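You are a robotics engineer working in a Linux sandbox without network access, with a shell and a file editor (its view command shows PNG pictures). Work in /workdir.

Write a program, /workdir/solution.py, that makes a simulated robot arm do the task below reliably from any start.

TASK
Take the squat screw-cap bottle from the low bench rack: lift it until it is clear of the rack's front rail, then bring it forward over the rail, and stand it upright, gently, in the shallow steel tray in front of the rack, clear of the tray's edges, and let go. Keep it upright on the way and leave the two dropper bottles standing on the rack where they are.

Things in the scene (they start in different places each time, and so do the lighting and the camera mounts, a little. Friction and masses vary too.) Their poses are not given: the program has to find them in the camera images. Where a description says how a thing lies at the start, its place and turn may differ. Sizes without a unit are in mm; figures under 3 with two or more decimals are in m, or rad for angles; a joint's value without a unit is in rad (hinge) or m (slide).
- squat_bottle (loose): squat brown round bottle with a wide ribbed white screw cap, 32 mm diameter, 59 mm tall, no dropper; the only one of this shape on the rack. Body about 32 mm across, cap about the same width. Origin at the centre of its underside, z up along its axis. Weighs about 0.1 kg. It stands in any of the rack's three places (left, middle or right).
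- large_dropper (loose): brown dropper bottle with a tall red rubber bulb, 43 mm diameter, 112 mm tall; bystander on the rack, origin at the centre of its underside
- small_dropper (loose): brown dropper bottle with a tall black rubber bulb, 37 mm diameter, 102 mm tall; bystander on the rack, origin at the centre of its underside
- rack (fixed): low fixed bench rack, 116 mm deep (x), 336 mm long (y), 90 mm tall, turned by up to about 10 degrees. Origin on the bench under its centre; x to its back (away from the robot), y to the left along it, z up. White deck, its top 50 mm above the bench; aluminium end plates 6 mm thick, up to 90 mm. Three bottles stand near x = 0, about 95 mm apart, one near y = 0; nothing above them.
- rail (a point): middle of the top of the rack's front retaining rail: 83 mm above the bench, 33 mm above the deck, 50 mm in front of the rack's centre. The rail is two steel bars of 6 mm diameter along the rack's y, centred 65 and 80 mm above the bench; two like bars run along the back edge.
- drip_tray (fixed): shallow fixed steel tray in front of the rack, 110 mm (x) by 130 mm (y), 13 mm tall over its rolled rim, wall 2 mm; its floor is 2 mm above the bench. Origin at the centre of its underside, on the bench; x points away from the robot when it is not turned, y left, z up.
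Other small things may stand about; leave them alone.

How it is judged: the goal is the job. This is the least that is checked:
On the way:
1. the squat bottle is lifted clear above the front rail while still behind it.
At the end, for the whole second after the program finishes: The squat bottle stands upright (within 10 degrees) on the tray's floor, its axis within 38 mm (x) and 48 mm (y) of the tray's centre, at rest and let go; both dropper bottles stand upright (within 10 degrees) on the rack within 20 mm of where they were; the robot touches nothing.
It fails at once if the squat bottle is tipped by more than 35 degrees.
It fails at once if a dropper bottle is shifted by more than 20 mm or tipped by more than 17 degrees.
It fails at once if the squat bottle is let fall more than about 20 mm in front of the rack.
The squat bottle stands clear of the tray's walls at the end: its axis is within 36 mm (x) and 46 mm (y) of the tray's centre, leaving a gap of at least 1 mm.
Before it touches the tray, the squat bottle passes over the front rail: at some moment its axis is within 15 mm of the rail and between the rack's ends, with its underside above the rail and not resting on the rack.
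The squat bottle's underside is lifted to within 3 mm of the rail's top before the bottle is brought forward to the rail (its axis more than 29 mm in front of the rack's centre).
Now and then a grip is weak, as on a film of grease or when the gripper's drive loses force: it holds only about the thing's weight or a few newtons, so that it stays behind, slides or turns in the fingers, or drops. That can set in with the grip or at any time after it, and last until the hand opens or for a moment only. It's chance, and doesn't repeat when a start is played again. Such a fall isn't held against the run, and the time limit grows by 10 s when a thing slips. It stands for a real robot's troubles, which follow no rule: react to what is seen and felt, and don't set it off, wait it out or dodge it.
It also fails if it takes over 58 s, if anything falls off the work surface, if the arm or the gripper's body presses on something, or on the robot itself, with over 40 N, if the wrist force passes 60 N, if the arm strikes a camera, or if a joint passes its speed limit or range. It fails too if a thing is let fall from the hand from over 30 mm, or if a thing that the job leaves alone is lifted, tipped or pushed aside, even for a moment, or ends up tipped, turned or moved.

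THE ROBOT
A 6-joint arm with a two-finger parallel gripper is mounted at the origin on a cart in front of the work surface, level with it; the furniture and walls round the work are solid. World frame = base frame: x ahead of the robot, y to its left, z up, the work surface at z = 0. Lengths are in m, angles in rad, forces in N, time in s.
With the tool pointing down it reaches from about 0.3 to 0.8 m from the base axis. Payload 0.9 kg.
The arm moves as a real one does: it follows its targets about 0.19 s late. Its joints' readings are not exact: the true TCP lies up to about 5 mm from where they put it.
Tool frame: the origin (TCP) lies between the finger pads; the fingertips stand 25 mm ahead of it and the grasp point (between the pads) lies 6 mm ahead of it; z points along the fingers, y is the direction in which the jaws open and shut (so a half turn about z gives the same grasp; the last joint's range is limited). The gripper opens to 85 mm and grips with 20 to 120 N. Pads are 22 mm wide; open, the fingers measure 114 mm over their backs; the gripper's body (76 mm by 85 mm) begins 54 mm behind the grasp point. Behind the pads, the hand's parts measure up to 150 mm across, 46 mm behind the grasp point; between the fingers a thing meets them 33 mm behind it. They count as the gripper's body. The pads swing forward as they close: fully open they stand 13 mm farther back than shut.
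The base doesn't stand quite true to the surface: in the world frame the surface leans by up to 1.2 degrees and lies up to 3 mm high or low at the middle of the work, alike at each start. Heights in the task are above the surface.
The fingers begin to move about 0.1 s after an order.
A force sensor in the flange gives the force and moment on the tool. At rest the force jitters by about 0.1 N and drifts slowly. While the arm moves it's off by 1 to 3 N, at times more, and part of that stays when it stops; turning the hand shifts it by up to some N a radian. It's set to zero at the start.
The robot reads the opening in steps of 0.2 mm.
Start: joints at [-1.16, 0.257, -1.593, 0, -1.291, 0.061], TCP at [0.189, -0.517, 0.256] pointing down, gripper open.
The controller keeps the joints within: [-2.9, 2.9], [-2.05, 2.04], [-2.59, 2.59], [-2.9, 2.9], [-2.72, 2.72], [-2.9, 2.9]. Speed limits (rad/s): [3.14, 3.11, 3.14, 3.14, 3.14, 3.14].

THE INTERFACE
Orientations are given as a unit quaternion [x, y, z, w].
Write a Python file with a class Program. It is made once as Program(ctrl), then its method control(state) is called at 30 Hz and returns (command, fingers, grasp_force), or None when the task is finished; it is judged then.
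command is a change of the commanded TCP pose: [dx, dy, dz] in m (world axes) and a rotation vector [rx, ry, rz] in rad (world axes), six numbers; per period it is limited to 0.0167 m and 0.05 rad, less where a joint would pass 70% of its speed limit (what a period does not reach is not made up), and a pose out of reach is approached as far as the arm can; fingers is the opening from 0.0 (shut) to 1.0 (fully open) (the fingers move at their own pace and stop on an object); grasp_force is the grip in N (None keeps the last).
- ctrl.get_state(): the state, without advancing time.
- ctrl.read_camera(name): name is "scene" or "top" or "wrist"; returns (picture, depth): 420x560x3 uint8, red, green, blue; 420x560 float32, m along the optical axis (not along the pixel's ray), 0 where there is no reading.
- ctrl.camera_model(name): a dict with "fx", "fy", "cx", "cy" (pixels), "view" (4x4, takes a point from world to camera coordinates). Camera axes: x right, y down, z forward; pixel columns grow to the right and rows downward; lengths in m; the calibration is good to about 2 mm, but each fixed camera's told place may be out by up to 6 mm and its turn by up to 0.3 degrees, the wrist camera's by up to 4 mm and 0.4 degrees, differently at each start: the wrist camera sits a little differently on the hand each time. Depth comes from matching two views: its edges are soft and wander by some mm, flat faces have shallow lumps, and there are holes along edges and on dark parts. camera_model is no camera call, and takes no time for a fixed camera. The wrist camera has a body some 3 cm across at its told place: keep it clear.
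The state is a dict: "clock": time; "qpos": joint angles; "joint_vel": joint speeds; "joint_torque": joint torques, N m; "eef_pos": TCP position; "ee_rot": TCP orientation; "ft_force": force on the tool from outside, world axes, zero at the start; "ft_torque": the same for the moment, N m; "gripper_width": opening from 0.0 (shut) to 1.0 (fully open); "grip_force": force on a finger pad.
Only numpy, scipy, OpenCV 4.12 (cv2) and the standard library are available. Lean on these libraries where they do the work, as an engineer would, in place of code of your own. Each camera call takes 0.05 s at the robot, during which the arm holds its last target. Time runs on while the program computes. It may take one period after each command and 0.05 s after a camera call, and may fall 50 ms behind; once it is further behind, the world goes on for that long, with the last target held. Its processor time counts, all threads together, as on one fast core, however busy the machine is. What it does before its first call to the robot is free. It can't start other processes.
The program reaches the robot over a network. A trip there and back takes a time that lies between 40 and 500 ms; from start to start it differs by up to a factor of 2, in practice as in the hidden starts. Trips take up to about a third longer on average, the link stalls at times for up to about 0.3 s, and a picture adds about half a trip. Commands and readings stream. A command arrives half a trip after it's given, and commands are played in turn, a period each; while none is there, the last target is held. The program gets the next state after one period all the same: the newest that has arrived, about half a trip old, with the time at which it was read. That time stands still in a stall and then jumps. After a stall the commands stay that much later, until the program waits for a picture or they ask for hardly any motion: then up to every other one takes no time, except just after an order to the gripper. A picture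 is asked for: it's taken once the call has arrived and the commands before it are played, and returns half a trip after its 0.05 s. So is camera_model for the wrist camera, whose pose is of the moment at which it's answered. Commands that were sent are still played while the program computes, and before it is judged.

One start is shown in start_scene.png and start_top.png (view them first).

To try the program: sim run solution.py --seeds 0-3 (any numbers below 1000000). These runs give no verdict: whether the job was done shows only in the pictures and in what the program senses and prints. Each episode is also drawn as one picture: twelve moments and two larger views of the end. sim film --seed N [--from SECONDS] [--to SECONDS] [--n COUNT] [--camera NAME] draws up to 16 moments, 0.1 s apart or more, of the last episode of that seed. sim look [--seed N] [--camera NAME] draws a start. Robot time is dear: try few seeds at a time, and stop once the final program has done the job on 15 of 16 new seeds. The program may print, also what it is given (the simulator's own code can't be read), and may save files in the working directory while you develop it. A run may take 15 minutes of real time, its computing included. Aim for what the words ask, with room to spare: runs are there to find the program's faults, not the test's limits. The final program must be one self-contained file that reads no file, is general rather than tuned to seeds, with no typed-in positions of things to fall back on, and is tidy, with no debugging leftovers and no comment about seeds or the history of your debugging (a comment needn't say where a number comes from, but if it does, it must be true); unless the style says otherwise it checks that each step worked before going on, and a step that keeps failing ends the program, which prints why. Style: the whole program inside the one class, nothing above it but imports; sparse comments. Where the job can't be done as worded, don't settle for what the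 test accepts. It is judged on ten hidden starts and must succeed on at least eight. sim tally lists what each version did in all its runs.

View /workdir/start_scene.png

View /workdir/start_top.png

```bash
cd /workdir; ls -la; sim --help; sim run --help; sim look --help; sim film --help; nproc; python3 -c "import matplotlib; print('mpl')"
```

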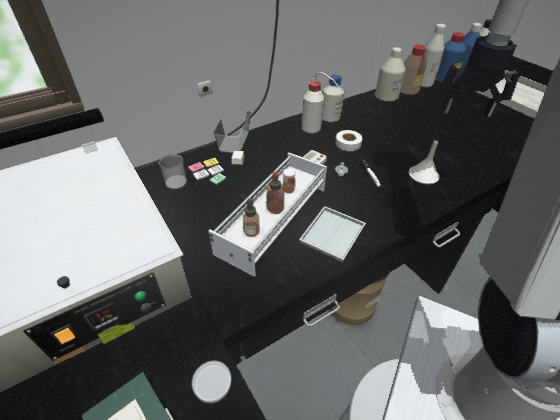

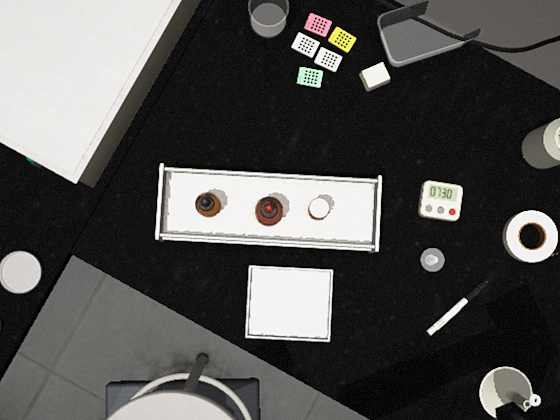

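```text
total 784
drwxr-xr-x  3 agent agent   4096 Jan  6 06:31 .
drwxr-xr-x 23 root  root    4096 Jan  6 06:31 ..
drwxr-xr-x  2 agent agent   4096 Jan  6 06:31 pics
-rw-r--r--  1 agent agent 351657 Jan  1  1970 start_scene.png
-rw-r--r--  1 agent agent 435582 Jan  1  1970 start_top.png
usage: sim [-h] {run,look,film,tally} ...

positional arguments:
  {run,look,film,tally}

options:
  -h, --help            show this help message and exit
usage: sim run [-h] [--seeds SEEDS] [--film] program

positional arguments:
  program

options:
  -h, --help     show this help message and exit
  --seeds SEEDS
  --film
usage: sim look [-h] [--seed SEED] [--camera CAMERA]

options:
  -h, --help       show this help message and exit
  --seed SEED
  --camera CAMERA
usage: sim film [-h] [--seed SEED] [--from START] [--to STOP] [--n N]
                [--camera CAMERA]

options:
  -h, --help       show this help message and exit
  --seed SEED
  --from START
  --to STOP
  --n N
  --camera CAMERA
4
Traceback (most recent call last):
  File "<string>", line 1, in <module>
    import matplotlib; print('mpl')
    ^^^^^^^^^^^^^^^^^
ModuleNotFoundError: No module named 'matplotlib'
```

```bash
cd /workdir; mkdir -p d; cat > cap.py <<'E'
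import numpy as np, pickle, os, glob
class Program:
    def __init__(s, ctrl):
        s.c=ctrl
    def control(s, st):
        o={'st':st}
        for n in ('scene','top','wrist'):
            o[n]=(s.c.read_camera(n), s.c.camera_model(n))
            print(n, s.c.get_state()['clock'])
        k=len(glob.glob('d/cap*.pkl'))
        pickle.dump(o,open(f'd/cap{k}.pkl','wb'))
        np.set_printoptions(precision=4,suppress=True)
        if k==0: print(st)
        for n in ('scene','top','wrist'):
            if k<2: print(n,o[n][1], np.linalg.inv(o[n][1]['view']))
        return None
E
sim run cap.py --seeds 0-5; ls d pics
```

```text
seed 0: ran (3.12 s)
  peaks (forces smoothed over 0.04 s; joint_speed as a share of its limit): {'wrist_N': 0.03, 'joint_speed': 0.0}
  printed:
    scene 0.3417
    top 0.8167
    wrist 1.6417
    scene {'fx': 365.0411996442285, 'fy': 365.0411996442285, 'cx': 277.30310884591484, 'cy': 205.62639392899047, 'view': array([[-0.9148, -0.4033, -0.0234,  0.3592],
           [-0.2566,  0.6247, -0.7375,  0.3185],
           [ 0.3121, -0.6686, -0.6749,  0.5899],
           [ 0.    ,  0.    ,  0.    ,  1.    ]])} [[-0.9148 -0.2566  0.3121  0.2262]
     [-0.4033  0.6247 -0.6686  0.3403]
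     [-0.0234 -0.7375 -0.6749  0.6414]
     [ 0.      0.      0.      1.    ]]
    top {'fx': 869.0343655201519, 'fy': 869.0343655201519, 'cx': 278.0677450873789, 'cy': 201.87069337710636, 'view': array([[ 0.0027, -0.9999, -0.0138, -0.1886],
           [-0.9981, -0.0018, -0.0616,  0.5233],
           [ 0.0616,  0.0139, -0.998 ,  1.3651],
           [ 0.    ,  0.    ,  0.    ,  1.    ]])} [[ 0.0027 -0.9981  0.0616  0.4387]
     [-0.9999 -0.0018  0.0139 -0.2067]
     [-0.0138 -0.0616 -0.998   1.392 ]
     [ 0.      0.      0.      1.    ]]
    wrist {'fx': 396.704292398342, 'fy': 396.704292398342, 'cx': 277.6186702640757, 'cy': 213.79070653348603, 'view': array([[-0.9398, -0.3418,  0.001 ,  0.0129],
           [-0.3263,  0.8978,  0.2959,  0.4869],
           [-0.1021,  0.2777, -0.9552,  0.541 ],
           [ 0.    ,  0.    ,  0.    ,  1.    ]])} [[-0.9398 -0.3263 -0.1021  0.2262]
     [-0.3418  0.8978  0.2777 -0.5829]
     [ 0.001   0.2959 -0.9552  0.3727]
     [ 0.      0.      0.      1.    ]]
seed 1: ran (3.8 s)
  peaks (forces smoothed over 0.04 s; joint_speed as a share of its limit): {'wrist_N': 0.03, 'joint_speed': 0.0}
  printed:
    scene 0.4583
    top 1.1083
    wrist 2.275
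seed 2: ran (2.78 s)
  peaks (forces smoothed over 0.04 s; joint_speed as a share of its limit): {'wrist_N': 0.03, 'joint_speed': 0.0}
  printed:
    scene 0.2833
    top 0.6917
    wrist 1.3583
seed 3: ran (2.76 s)
  peaks (forces smoothed over 0.04 s; joint_speed as a share of its limit): {'wrist_N': 0.03, 'joint_speed': 0.0}
  printed:
    scene 0.2917
    top 0.6833
    wrist 1.325
    {'clock': 0.0, 'qpos': array([-1.1604,  0.2577, -1.594 ,  0.0001, -1.2911,  0.0606]), 'joint_vel': array([-0.0004,  0.0004,  0.0005,  0.    , -0.0011, -0.0004]), 'joint_torque': array([ -0.153 , -20.3312,  12.9327,  -0.5854,   0.031 ,  -0.0009]), 'eef_pos': array([ 0.1884, -0.5164,  0.2557]), 'ee_rot': array([ 0.8194, -0.5733, -0.0005, -0.0003]), 'ft_force': array([0., 0., 0.]), 'ft_torque': array([-0.009 ,  0.0014,  0.0069]), 'grip_force': 0.0, 'gripper_width': 0.9994730679156908}
    scene {'fx': 365.0411996442285, 'fy': 365.0411996442285, 'cx': 277.30310884591484, 'cy': 205.62639392899047, 'view': array([[-0.8888, -0.4582,  0.0108,  0.3594],
           [-0.3191,  0.6017, -0.7322,  0.3415],
           [ 0.329 , -0.6542, -0.681 ,  0.5996],
           [ 0.    ,  0.    ,  0.    ,  1.    ]])} [[-0.8888 -0.3191  0.329   0.2311]
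     [-0.4582  0.6017 -0.6542  0.3514]
     [ 0.0108 -0.7322 -0.681   0.6545]
     [ 0.      0.      0.      1.    ]]
    top {'fx': 869.0343655201519, 'fy': 869.0343655201519, 'cx': 278.0677450873789, 'cy': 201.87069337710636, 'view': array([[-0.0125, -0.9998, -0.0184, -0.1941],
           [-0.9989,  0.0133, -0.0447,  0.5055],
           [ 0.0449,  0.0178, -0.9988,  1.3936],
           [ 0.    ,  0.    ,  0.    ,  1.    ]])} [[-0.0125 -0.9989  0.0449  0.44  ]
     [-0.9998  0.0133  0.0178 -0.2256]
     [-0.0184 -0.0447 -0.9988  1.411 ]
     [ 0.      0.      0.      1.    ]]
    wrist {'fx': 396.704292398342, 'fy': 396.704292398342, 'cx': 277.6186702640757, 'cy': 213.79070653348603, 'view': array([[-0.9398, -0.3418,  0.001 ,  0.0129],
           [-0.3263,  0.8978,  0.2959,  0.4869],
           [-0.1021,  0.2777, -0.9552,  0.541 ],
           [ 0.    ,  0.    ,  0.    ,  1.    ]])} [[-0.9398 -0.3263 -0.1021  0.2262]
     [-0.3418  0.8978  0.2777 -0.5829]
     [ 0.001   0.2959 -0.9552  0.3727]
     [ 0.      0.      0.      1.    ]]
seed 4: ran (2.83 s)
  peaks (forces smoothed over 0.04 s; joint_speed as a share of its limit): {'wrist_N': 0.03, 'joint_speed': 0.0}
  printed:
    scene 0.3083
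    top 0.7417
    wrist 1.4167
seed 5: ran (3.76 s)
  peaks (forces smoothed over 0.04 s; joint_speed as a share of its limit): {'wrist_N': 0.03, 'joint_speed': 0.0}
  printed:
    scene 0.5083
    top 1.1667
    wrist 2.2583
6 run
d:
cap0.pkl
cap1.pkl
cap2.pkl
cap3.pkl
cap4.pkl
cap5.pkl

pics:
```

```bash
cd /workdir; cat > v.py <<'E'
import numpy as np,pickle,cv2
from scipy.spatial.transform import Rotation as R
def cloud(d,m):
    v,u=np.indices(d.shape);T=np.linalg.inv(m['view'])
    p=np.stack([(u-m['cx'])/m['fx']*d,(v-m['cy'])/m['fy']*d,d],-1)
    return p@T[:3,:3].T+T[:3,3]
if __name__=='__main__':
  for half in (0,1):
    rows=[]
    for k in range(3*half,3*half+3):
        o=pickle.load(open(f'd/cap{k}.pkl','rb'));r=[]
        for n in ('top','scene'):
            (im,d),m=o[n];P=cloud(d,m)
            h=cv2.applyColorMap(np.clip((P[...,2]+.02)/.18*255,0,255).astype('u1'),cv2.COLORMAP_TURBO);h[d==0]=0
            r+=[im[...,::-1],h]
        rows.append(np.hstack(r))
        st=o['st'];T=np.eye(4);T[:3,:3]=R.from_quat(st['ee_rot']).as_matrix();T[:3,3]=st['eef_pos']
        print(np.round(np.linalg.inv(T)@np.linalg.inv(o['wrist'][1]['view']),4))
    cv2.imwrite(f'd/v{half}.png',np.vstack(rows))
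  cv2.imwrite('d/w.png',o['wrist'][0][0][...,::-1])
E
python3 v.py
```

View /workdir/d/v0.png

View /workdir/d/v1.png

View /workdir/d/w.png

```text
[[-9.000e-04 -9.556e-01 -2.948e-01  7.530e-02]
 [ 1.000e+00 -1.200e-03  7.000e-04 -1.270e-02]
 [-1.000e-03 -2.948e-01  9.556e-01 -1.171e-01]
 [ 0.000e+00  0.000e+00  0.000e+00  1.000e+00]]
[[-9.000e-04 -9.555e-01 -2.948e-01  7.530e-02]
 [ 1.000e+00 -1.200e-03  7.000e-04 -1.270e-02]
 [-1.000e-03 -2.948e-01  9.555e-01 -1.170e-01]
 [ 0.000e+00  0.000e+00  0.000e+00  1.000e+00]]
[[-9.000e-04 -9.556e-01 -2.948e-01  7.530e-02]
 [ 1.000e+00 -1.200e-03  7.000e-04 -1.270e-02]
 [-1.000e-03 -2.948e-01  9.556e-01 -1.171e-01]
 [ 0.000e+00  0.000e+00  0.000e+00  1.000e+00]]
[[-9.000e-04 -9.556e-01 -2.948e-01  7.530e-02]
 [ 1.000e+00 -1.200e-03  7.000e-04 -1.270e-02]
 [-1.000e-03 -2.948e-01  9.556e-01 -1.171e-01]
 [ 0.000e+00  0.000e+00  0.000e+00  1.000e+00]]
[[-9.000e-04 -9.556e-01 -2.948e-01  7.530e-02]
 [ 1.000e+00 -1.200e-03  7.000e-04 -1.270e-02]
 [-1.000e-03 -2.948e-01  9.556e-01 -1.171e-01]
 [ 0.000e+00  0.000e+00  0.000e+00  1.000e+00]]
[[-9.000e-04 -9.556e-01 -2.948e-01  7.530e-02]
 [ 1.000e+00 -1.200e-03  7.000e-04 -1.270e-02]
 [-1.000e-03 -2.948e-01  9.556e-01 -1.170e-01]
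 [ 0.000e+00  0.000e+00  0.000e+00  1.000e+00]]
```

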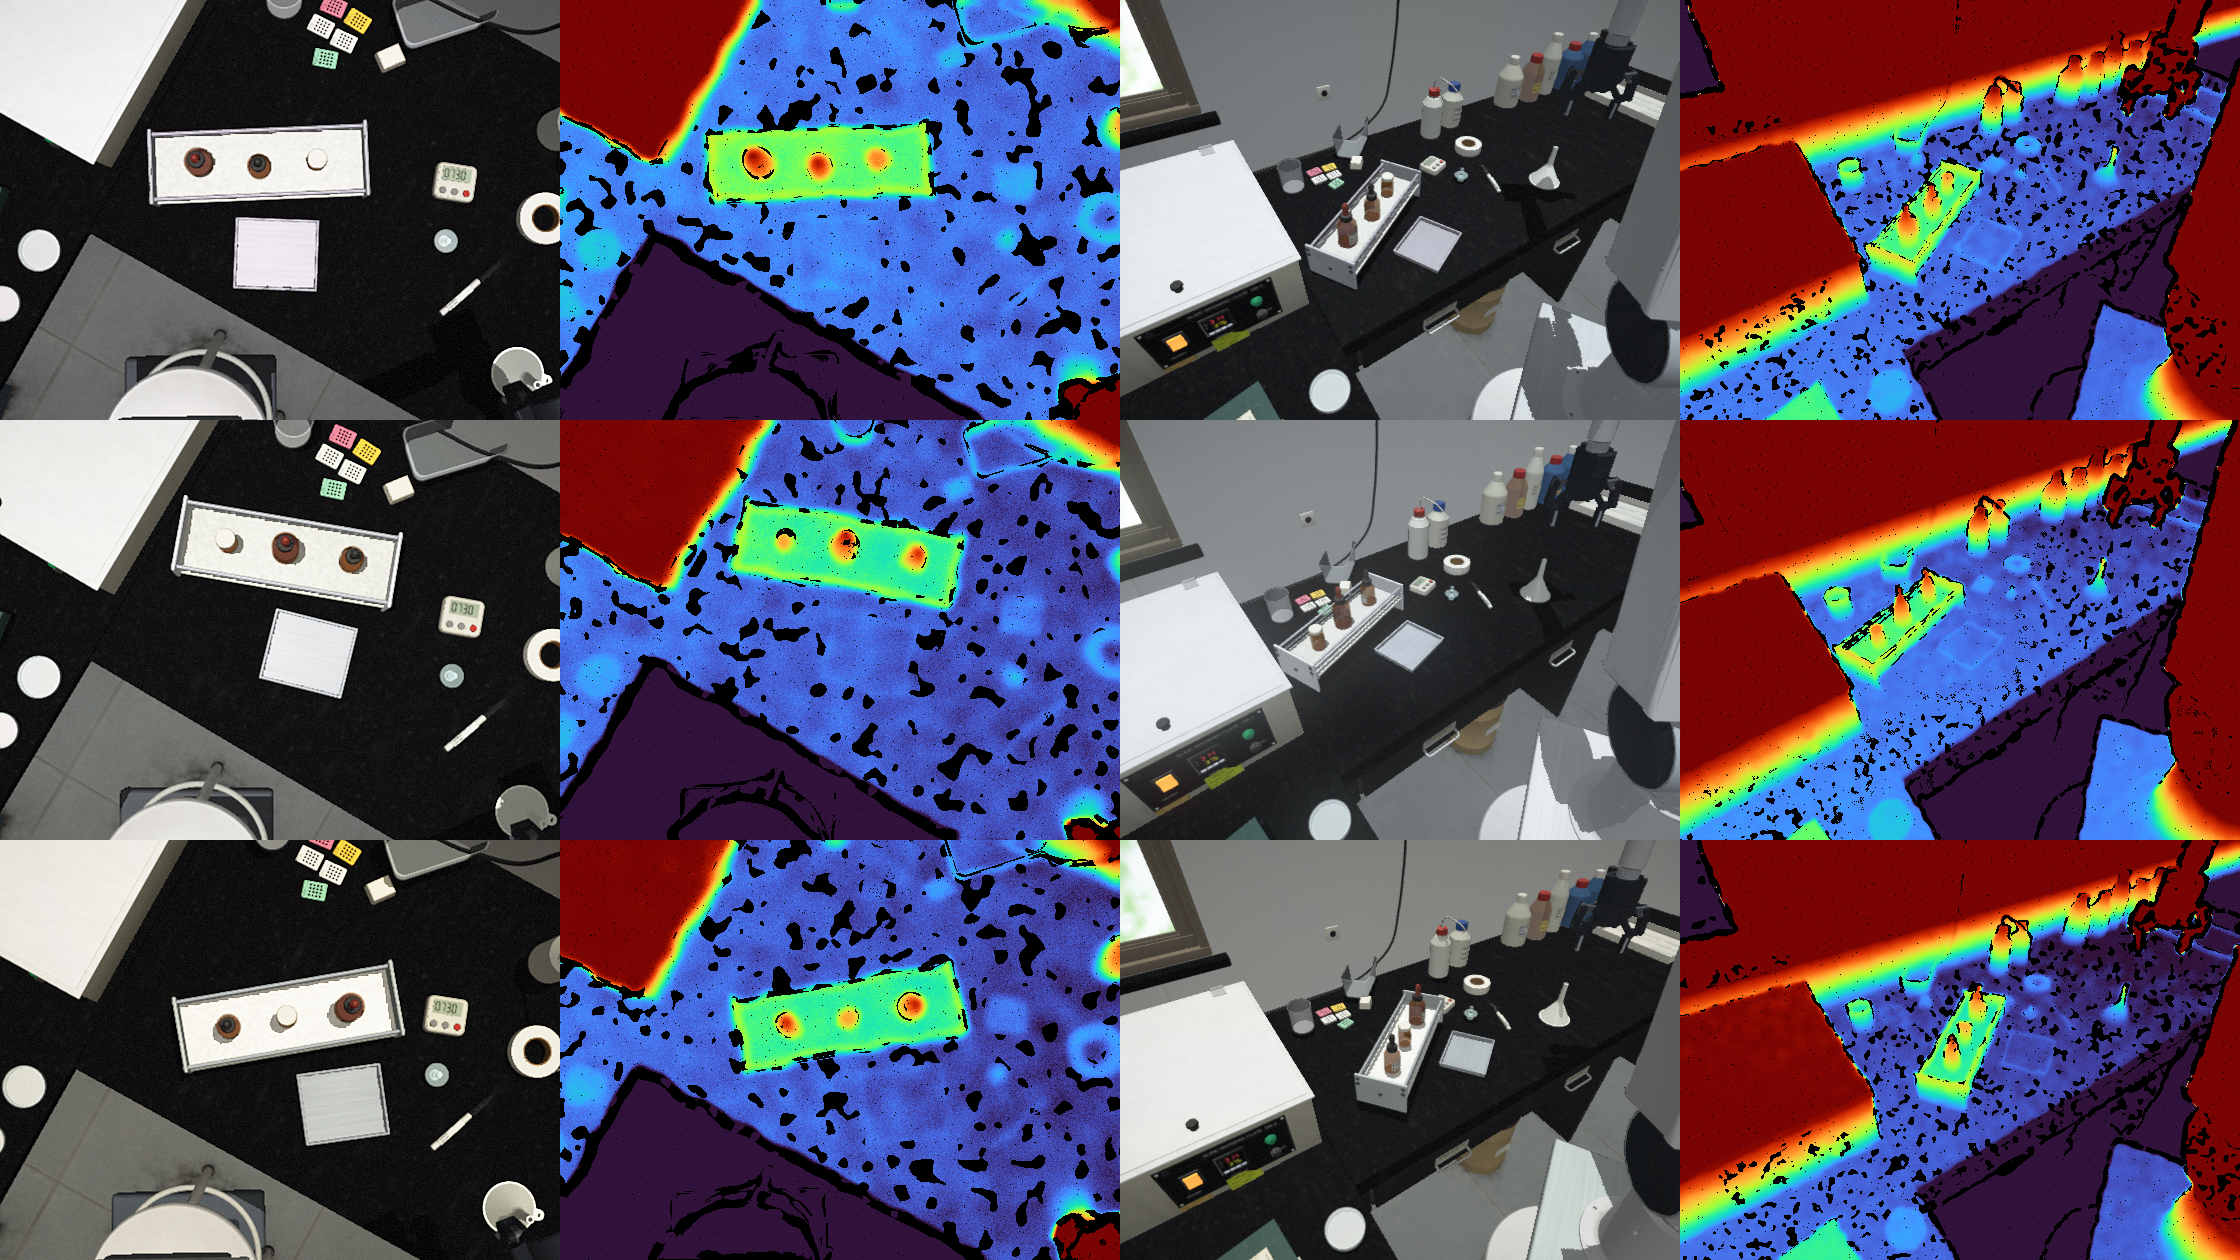

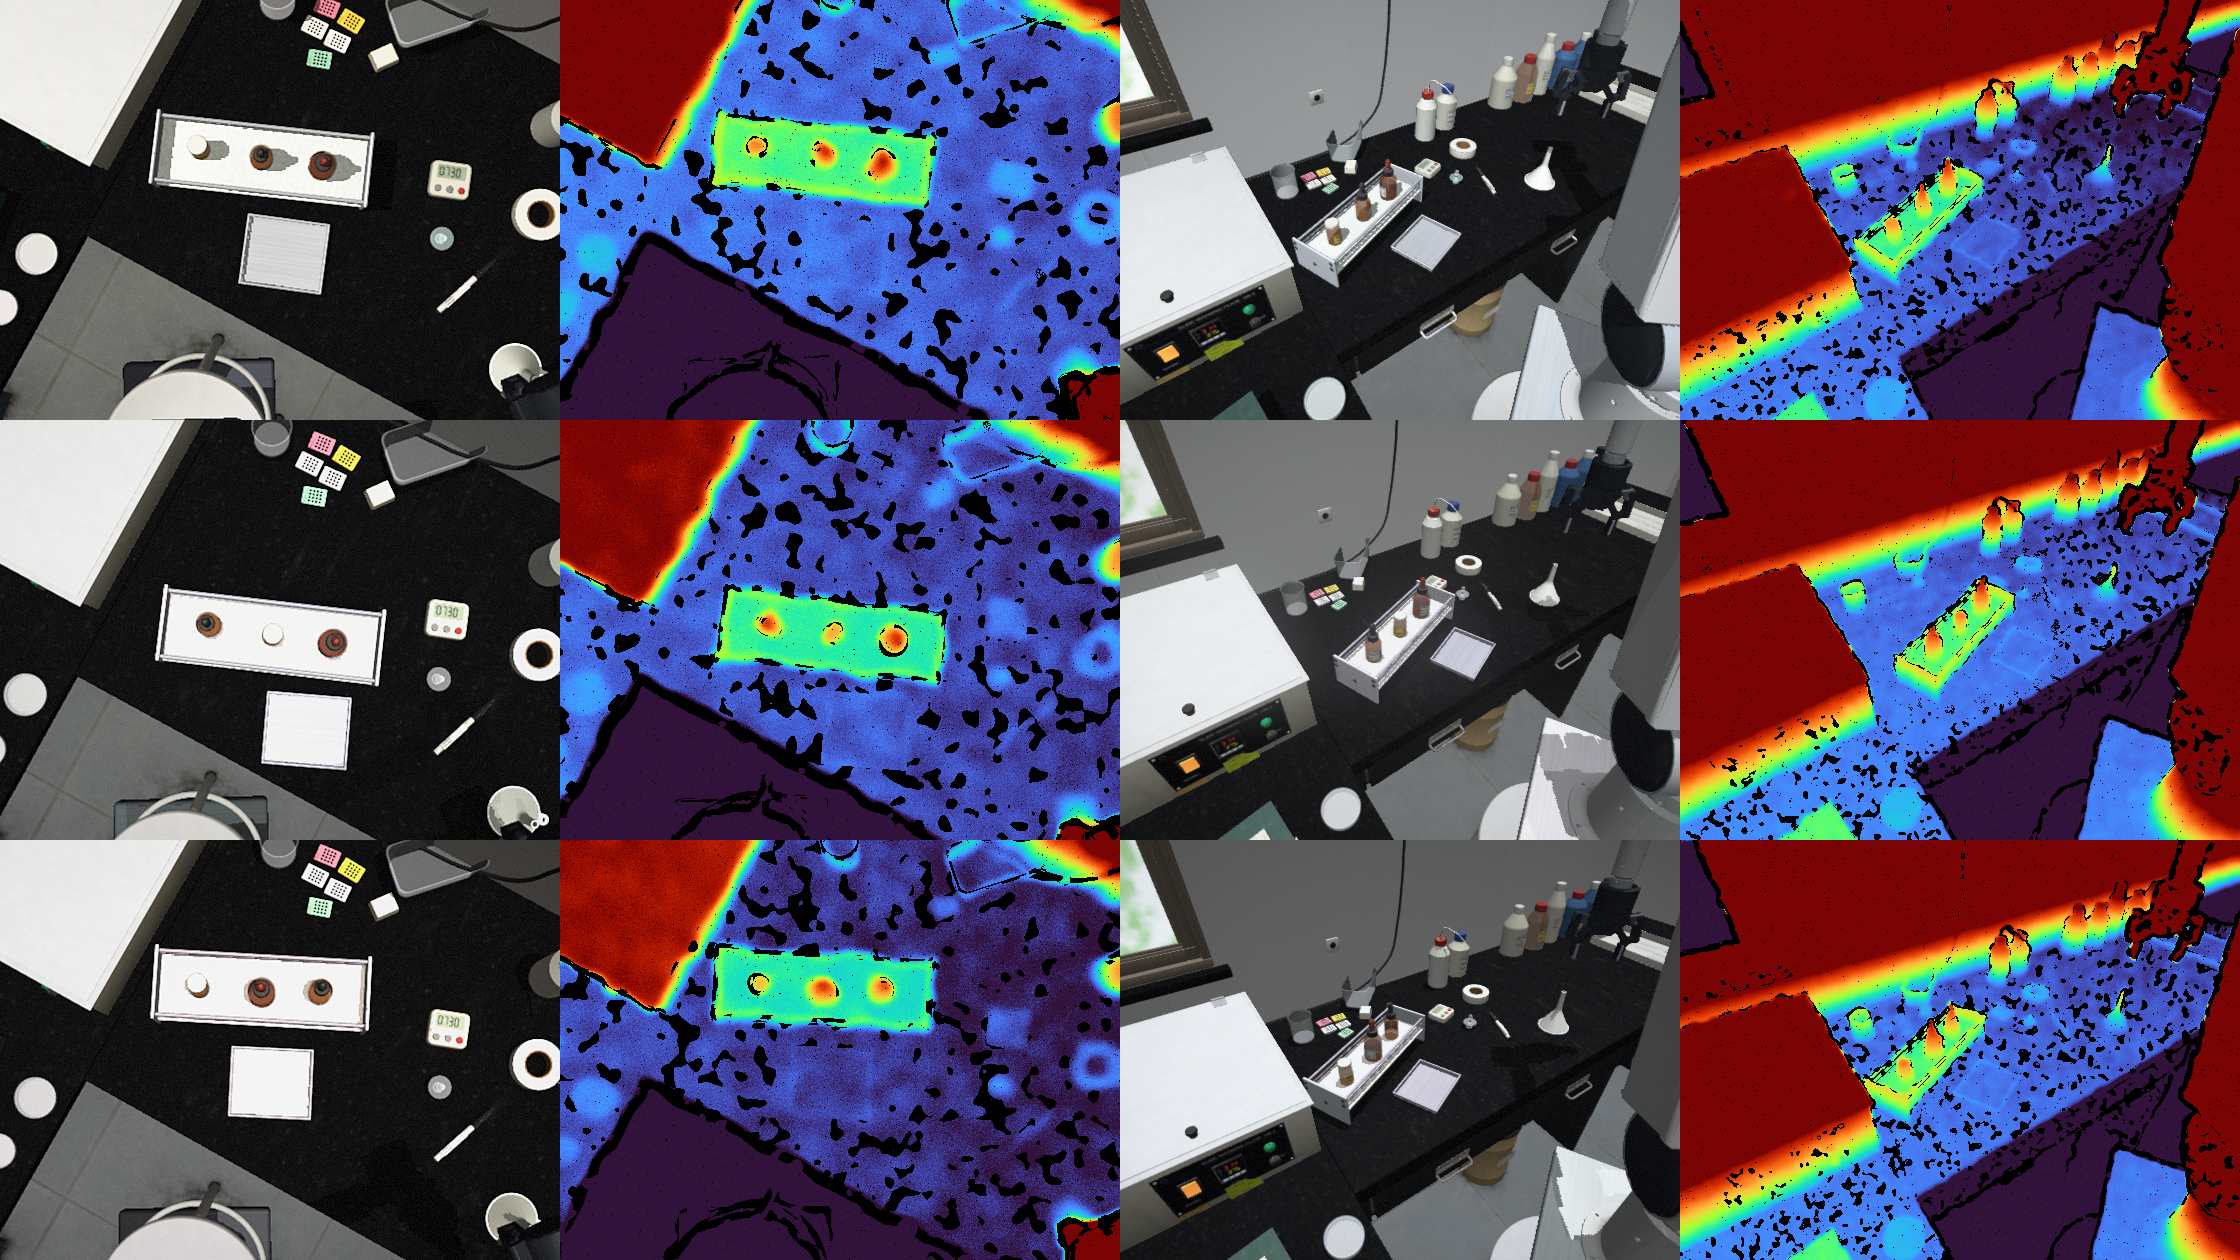

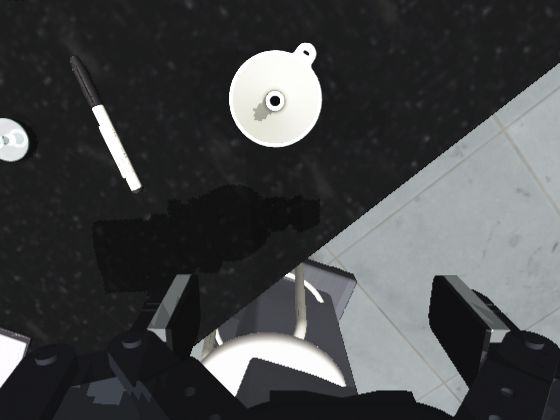

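```bash
cd /workdir; cat > p1.py <<'E'
import numpy as np,pickle,cv2,time
from v import cloud
from scipy import ndimage as ni
np.set_printoptions(precision=4,suppress=True)
for k in range(6):
    o=pickle.load(open(f'd/cap{k}.pkl','rb'));(im,d),m=o['top'];P=cloud(d,m)
    g=im.max(2)
    s=(d>0)&(abs(P[...,2])<.03)&(g<60)
    Q=P[s][::20];A=np.c_[Q[:,:2]-[.45,-.2],np.ones(len(Q))];w=np.ones(len(Q),bool)
    for i in range(4):
        c=np.linalg.lstsq(A[w],Q[w,2],rcond=None)[0];r=Q[:,2]-A@c;w=abs(r)<2*r[w].std()
    H=P[...,2]-((P[...,:2]-[.45,-.2])@c[:2]+c[2])
    print(k,'plane',c,r[w].std(),'bench grey',np.percentile(g[s],[50,99]),'device h',np.median(H[20:80,20:80]))
    L,n=ni.label(ni.binary_fill_holes(g>80))
    for i in range(1,n+1):
        q=(L==i)&(d>0)
        if q.sum()<2000: continue
        rect=cv2.minAreaRect(P[q][:,:2].astype('f4')*1000)
        print('   ',np.round(rect[0]),np.round(rect[1]),round(rect[2],1),np.round(np.median(H[q]),4),np.percentile(g[q],[5,50]))
E
python3 p1.py
```

```text
0 plane [-0.0016  0.0119  0.0075] 0.0030618007486969802 bench grey [18. 32.] device h 0.15775901843232443
    [735.  95.] [237. 296.] 61.2 0.1578 [ 87. 238.]
    [ 790. -502.] [ 82. 222.] 0.8 0.0216 [ 86. 108.]
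    [ 565. -168.] [122. 352.] 1.0 0.0536 [ 71. 243.]
    [ 419. -196.] [136. 115.] 87.1 0.0028 [166. 238.]
    [219.  -2.] [983. 439.] 89.3 -0.7554 [ 85. 107.]
1 plane [-0.0011  0.0165 -0.0006] 0.00306036746310379 bench grey [20. 35.] device h 0.15859136145326885
    [700.  57.] [254. 330.] 8.0 0.1584 [ 87. 238.]
    [ 800. -496.] [ 90. 218.] 0.1 0.0422 [108. 117.]
    [ 633. -199.] [354. 129.] 80.2 0.0526 [ 90. 240.]
    [ 475. -236.] [137. 116.] 75.9 0.0026 [168. 234.]
    [247.  40.] [423. 925.] 0.1 -0.7581 [ 97. 114.]
2 plane [-0.0009  0.0186 -0.0017] 0.003139045653127147 bench grey [17. 31.] device h 0.16122247142741364
    [682.  70.] [238. 242.] 87.6 0.1592 [ 87. 236.]
    [ 778. -494.] [ 70. 228.] 0.0 0.0145 [ 81. 119.]
    [ 527. -221.] [118. 350.] 8.5 0.0528 [ 82. 248.]
    [ 467. -609.] [83. 79.] 2.1 0.0206 [ 12.1 242. ]
    [ 389. -306.] [116. 136.] 6.7 0.0017 [129. 202.]
    [207.  -2.] [997. 445.] 88.8 -0.7566 [ 92. 111.]
3 plane [0.0002 0.0167 0.0026] 0.0031317008758862614 bench grey [18. 33.] device h 0.1600465491761619
    [691.  74.] [260. 247.] 86.9 0.1592 [233. 237.]
    [ 809. -457.] [ 83. 132.] 15.8 0.0067 [107. 119.]
    [ 796. -540.] [169.  20.] 61.3 0.0932 [90. 95.]
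    [ 577. -182.] [335. 125.] 82.3 0.0529 [ 88. 247.]
    [ 424. -207.] [136. 116.] 80.7 0.0021 [139. 214.]
    [237.  -1.] [996. 437.] 88.4 -0.7559 [ 89. 113.]
4 plane [-0.0039  0.0152 -0.0037] 0.003116565267591282 bench grey [19. 43.] device h 0.16147531233564344
    [737.  93.] [230. 315.] 61.6 0.1597 [229. 234.]
    [ 804. -462.] [ 94. 148.] 16.2 0.0067 [102. 114.]
    [ 509. -196.] [356. 121.] 81.3 0.0524 [ 97. 244.]
    [ 464. -616.] [84. 74.] 2.7 0.0165 [ 15. 241.]
    [240.  46.] [871. 377.] 88.2 -0.7562 [ 87. 107.]
    [ 356. -249.] [137. 116.] 83.2 0.0032 [175. 243.]
5 plane [-0.002   0.0167 -0.011 ] 0.0033408043790997873 bench grey [19. 48.] device h 0.1596189850716192
    [739. 101.] [243. 300.] 61.9 0.1595 [228. 234.]
    [ 806. -451.] [ 96. 123.] 16.2 0.0074 [103. 113.]
    [ 601. -175.] [357. 128.] 86.1 0.0543 [ 86. 244.]
    [ 470. -621.] [76. 85.] 86.0 0.0187 [ 13. 241.]
    [ 449. -189.] [137. 117.] 86.3 0.002 [173. 244.]
    [240.   7.] [955. 424.] 88.7 -0.7595 [ 87. 108.]
```

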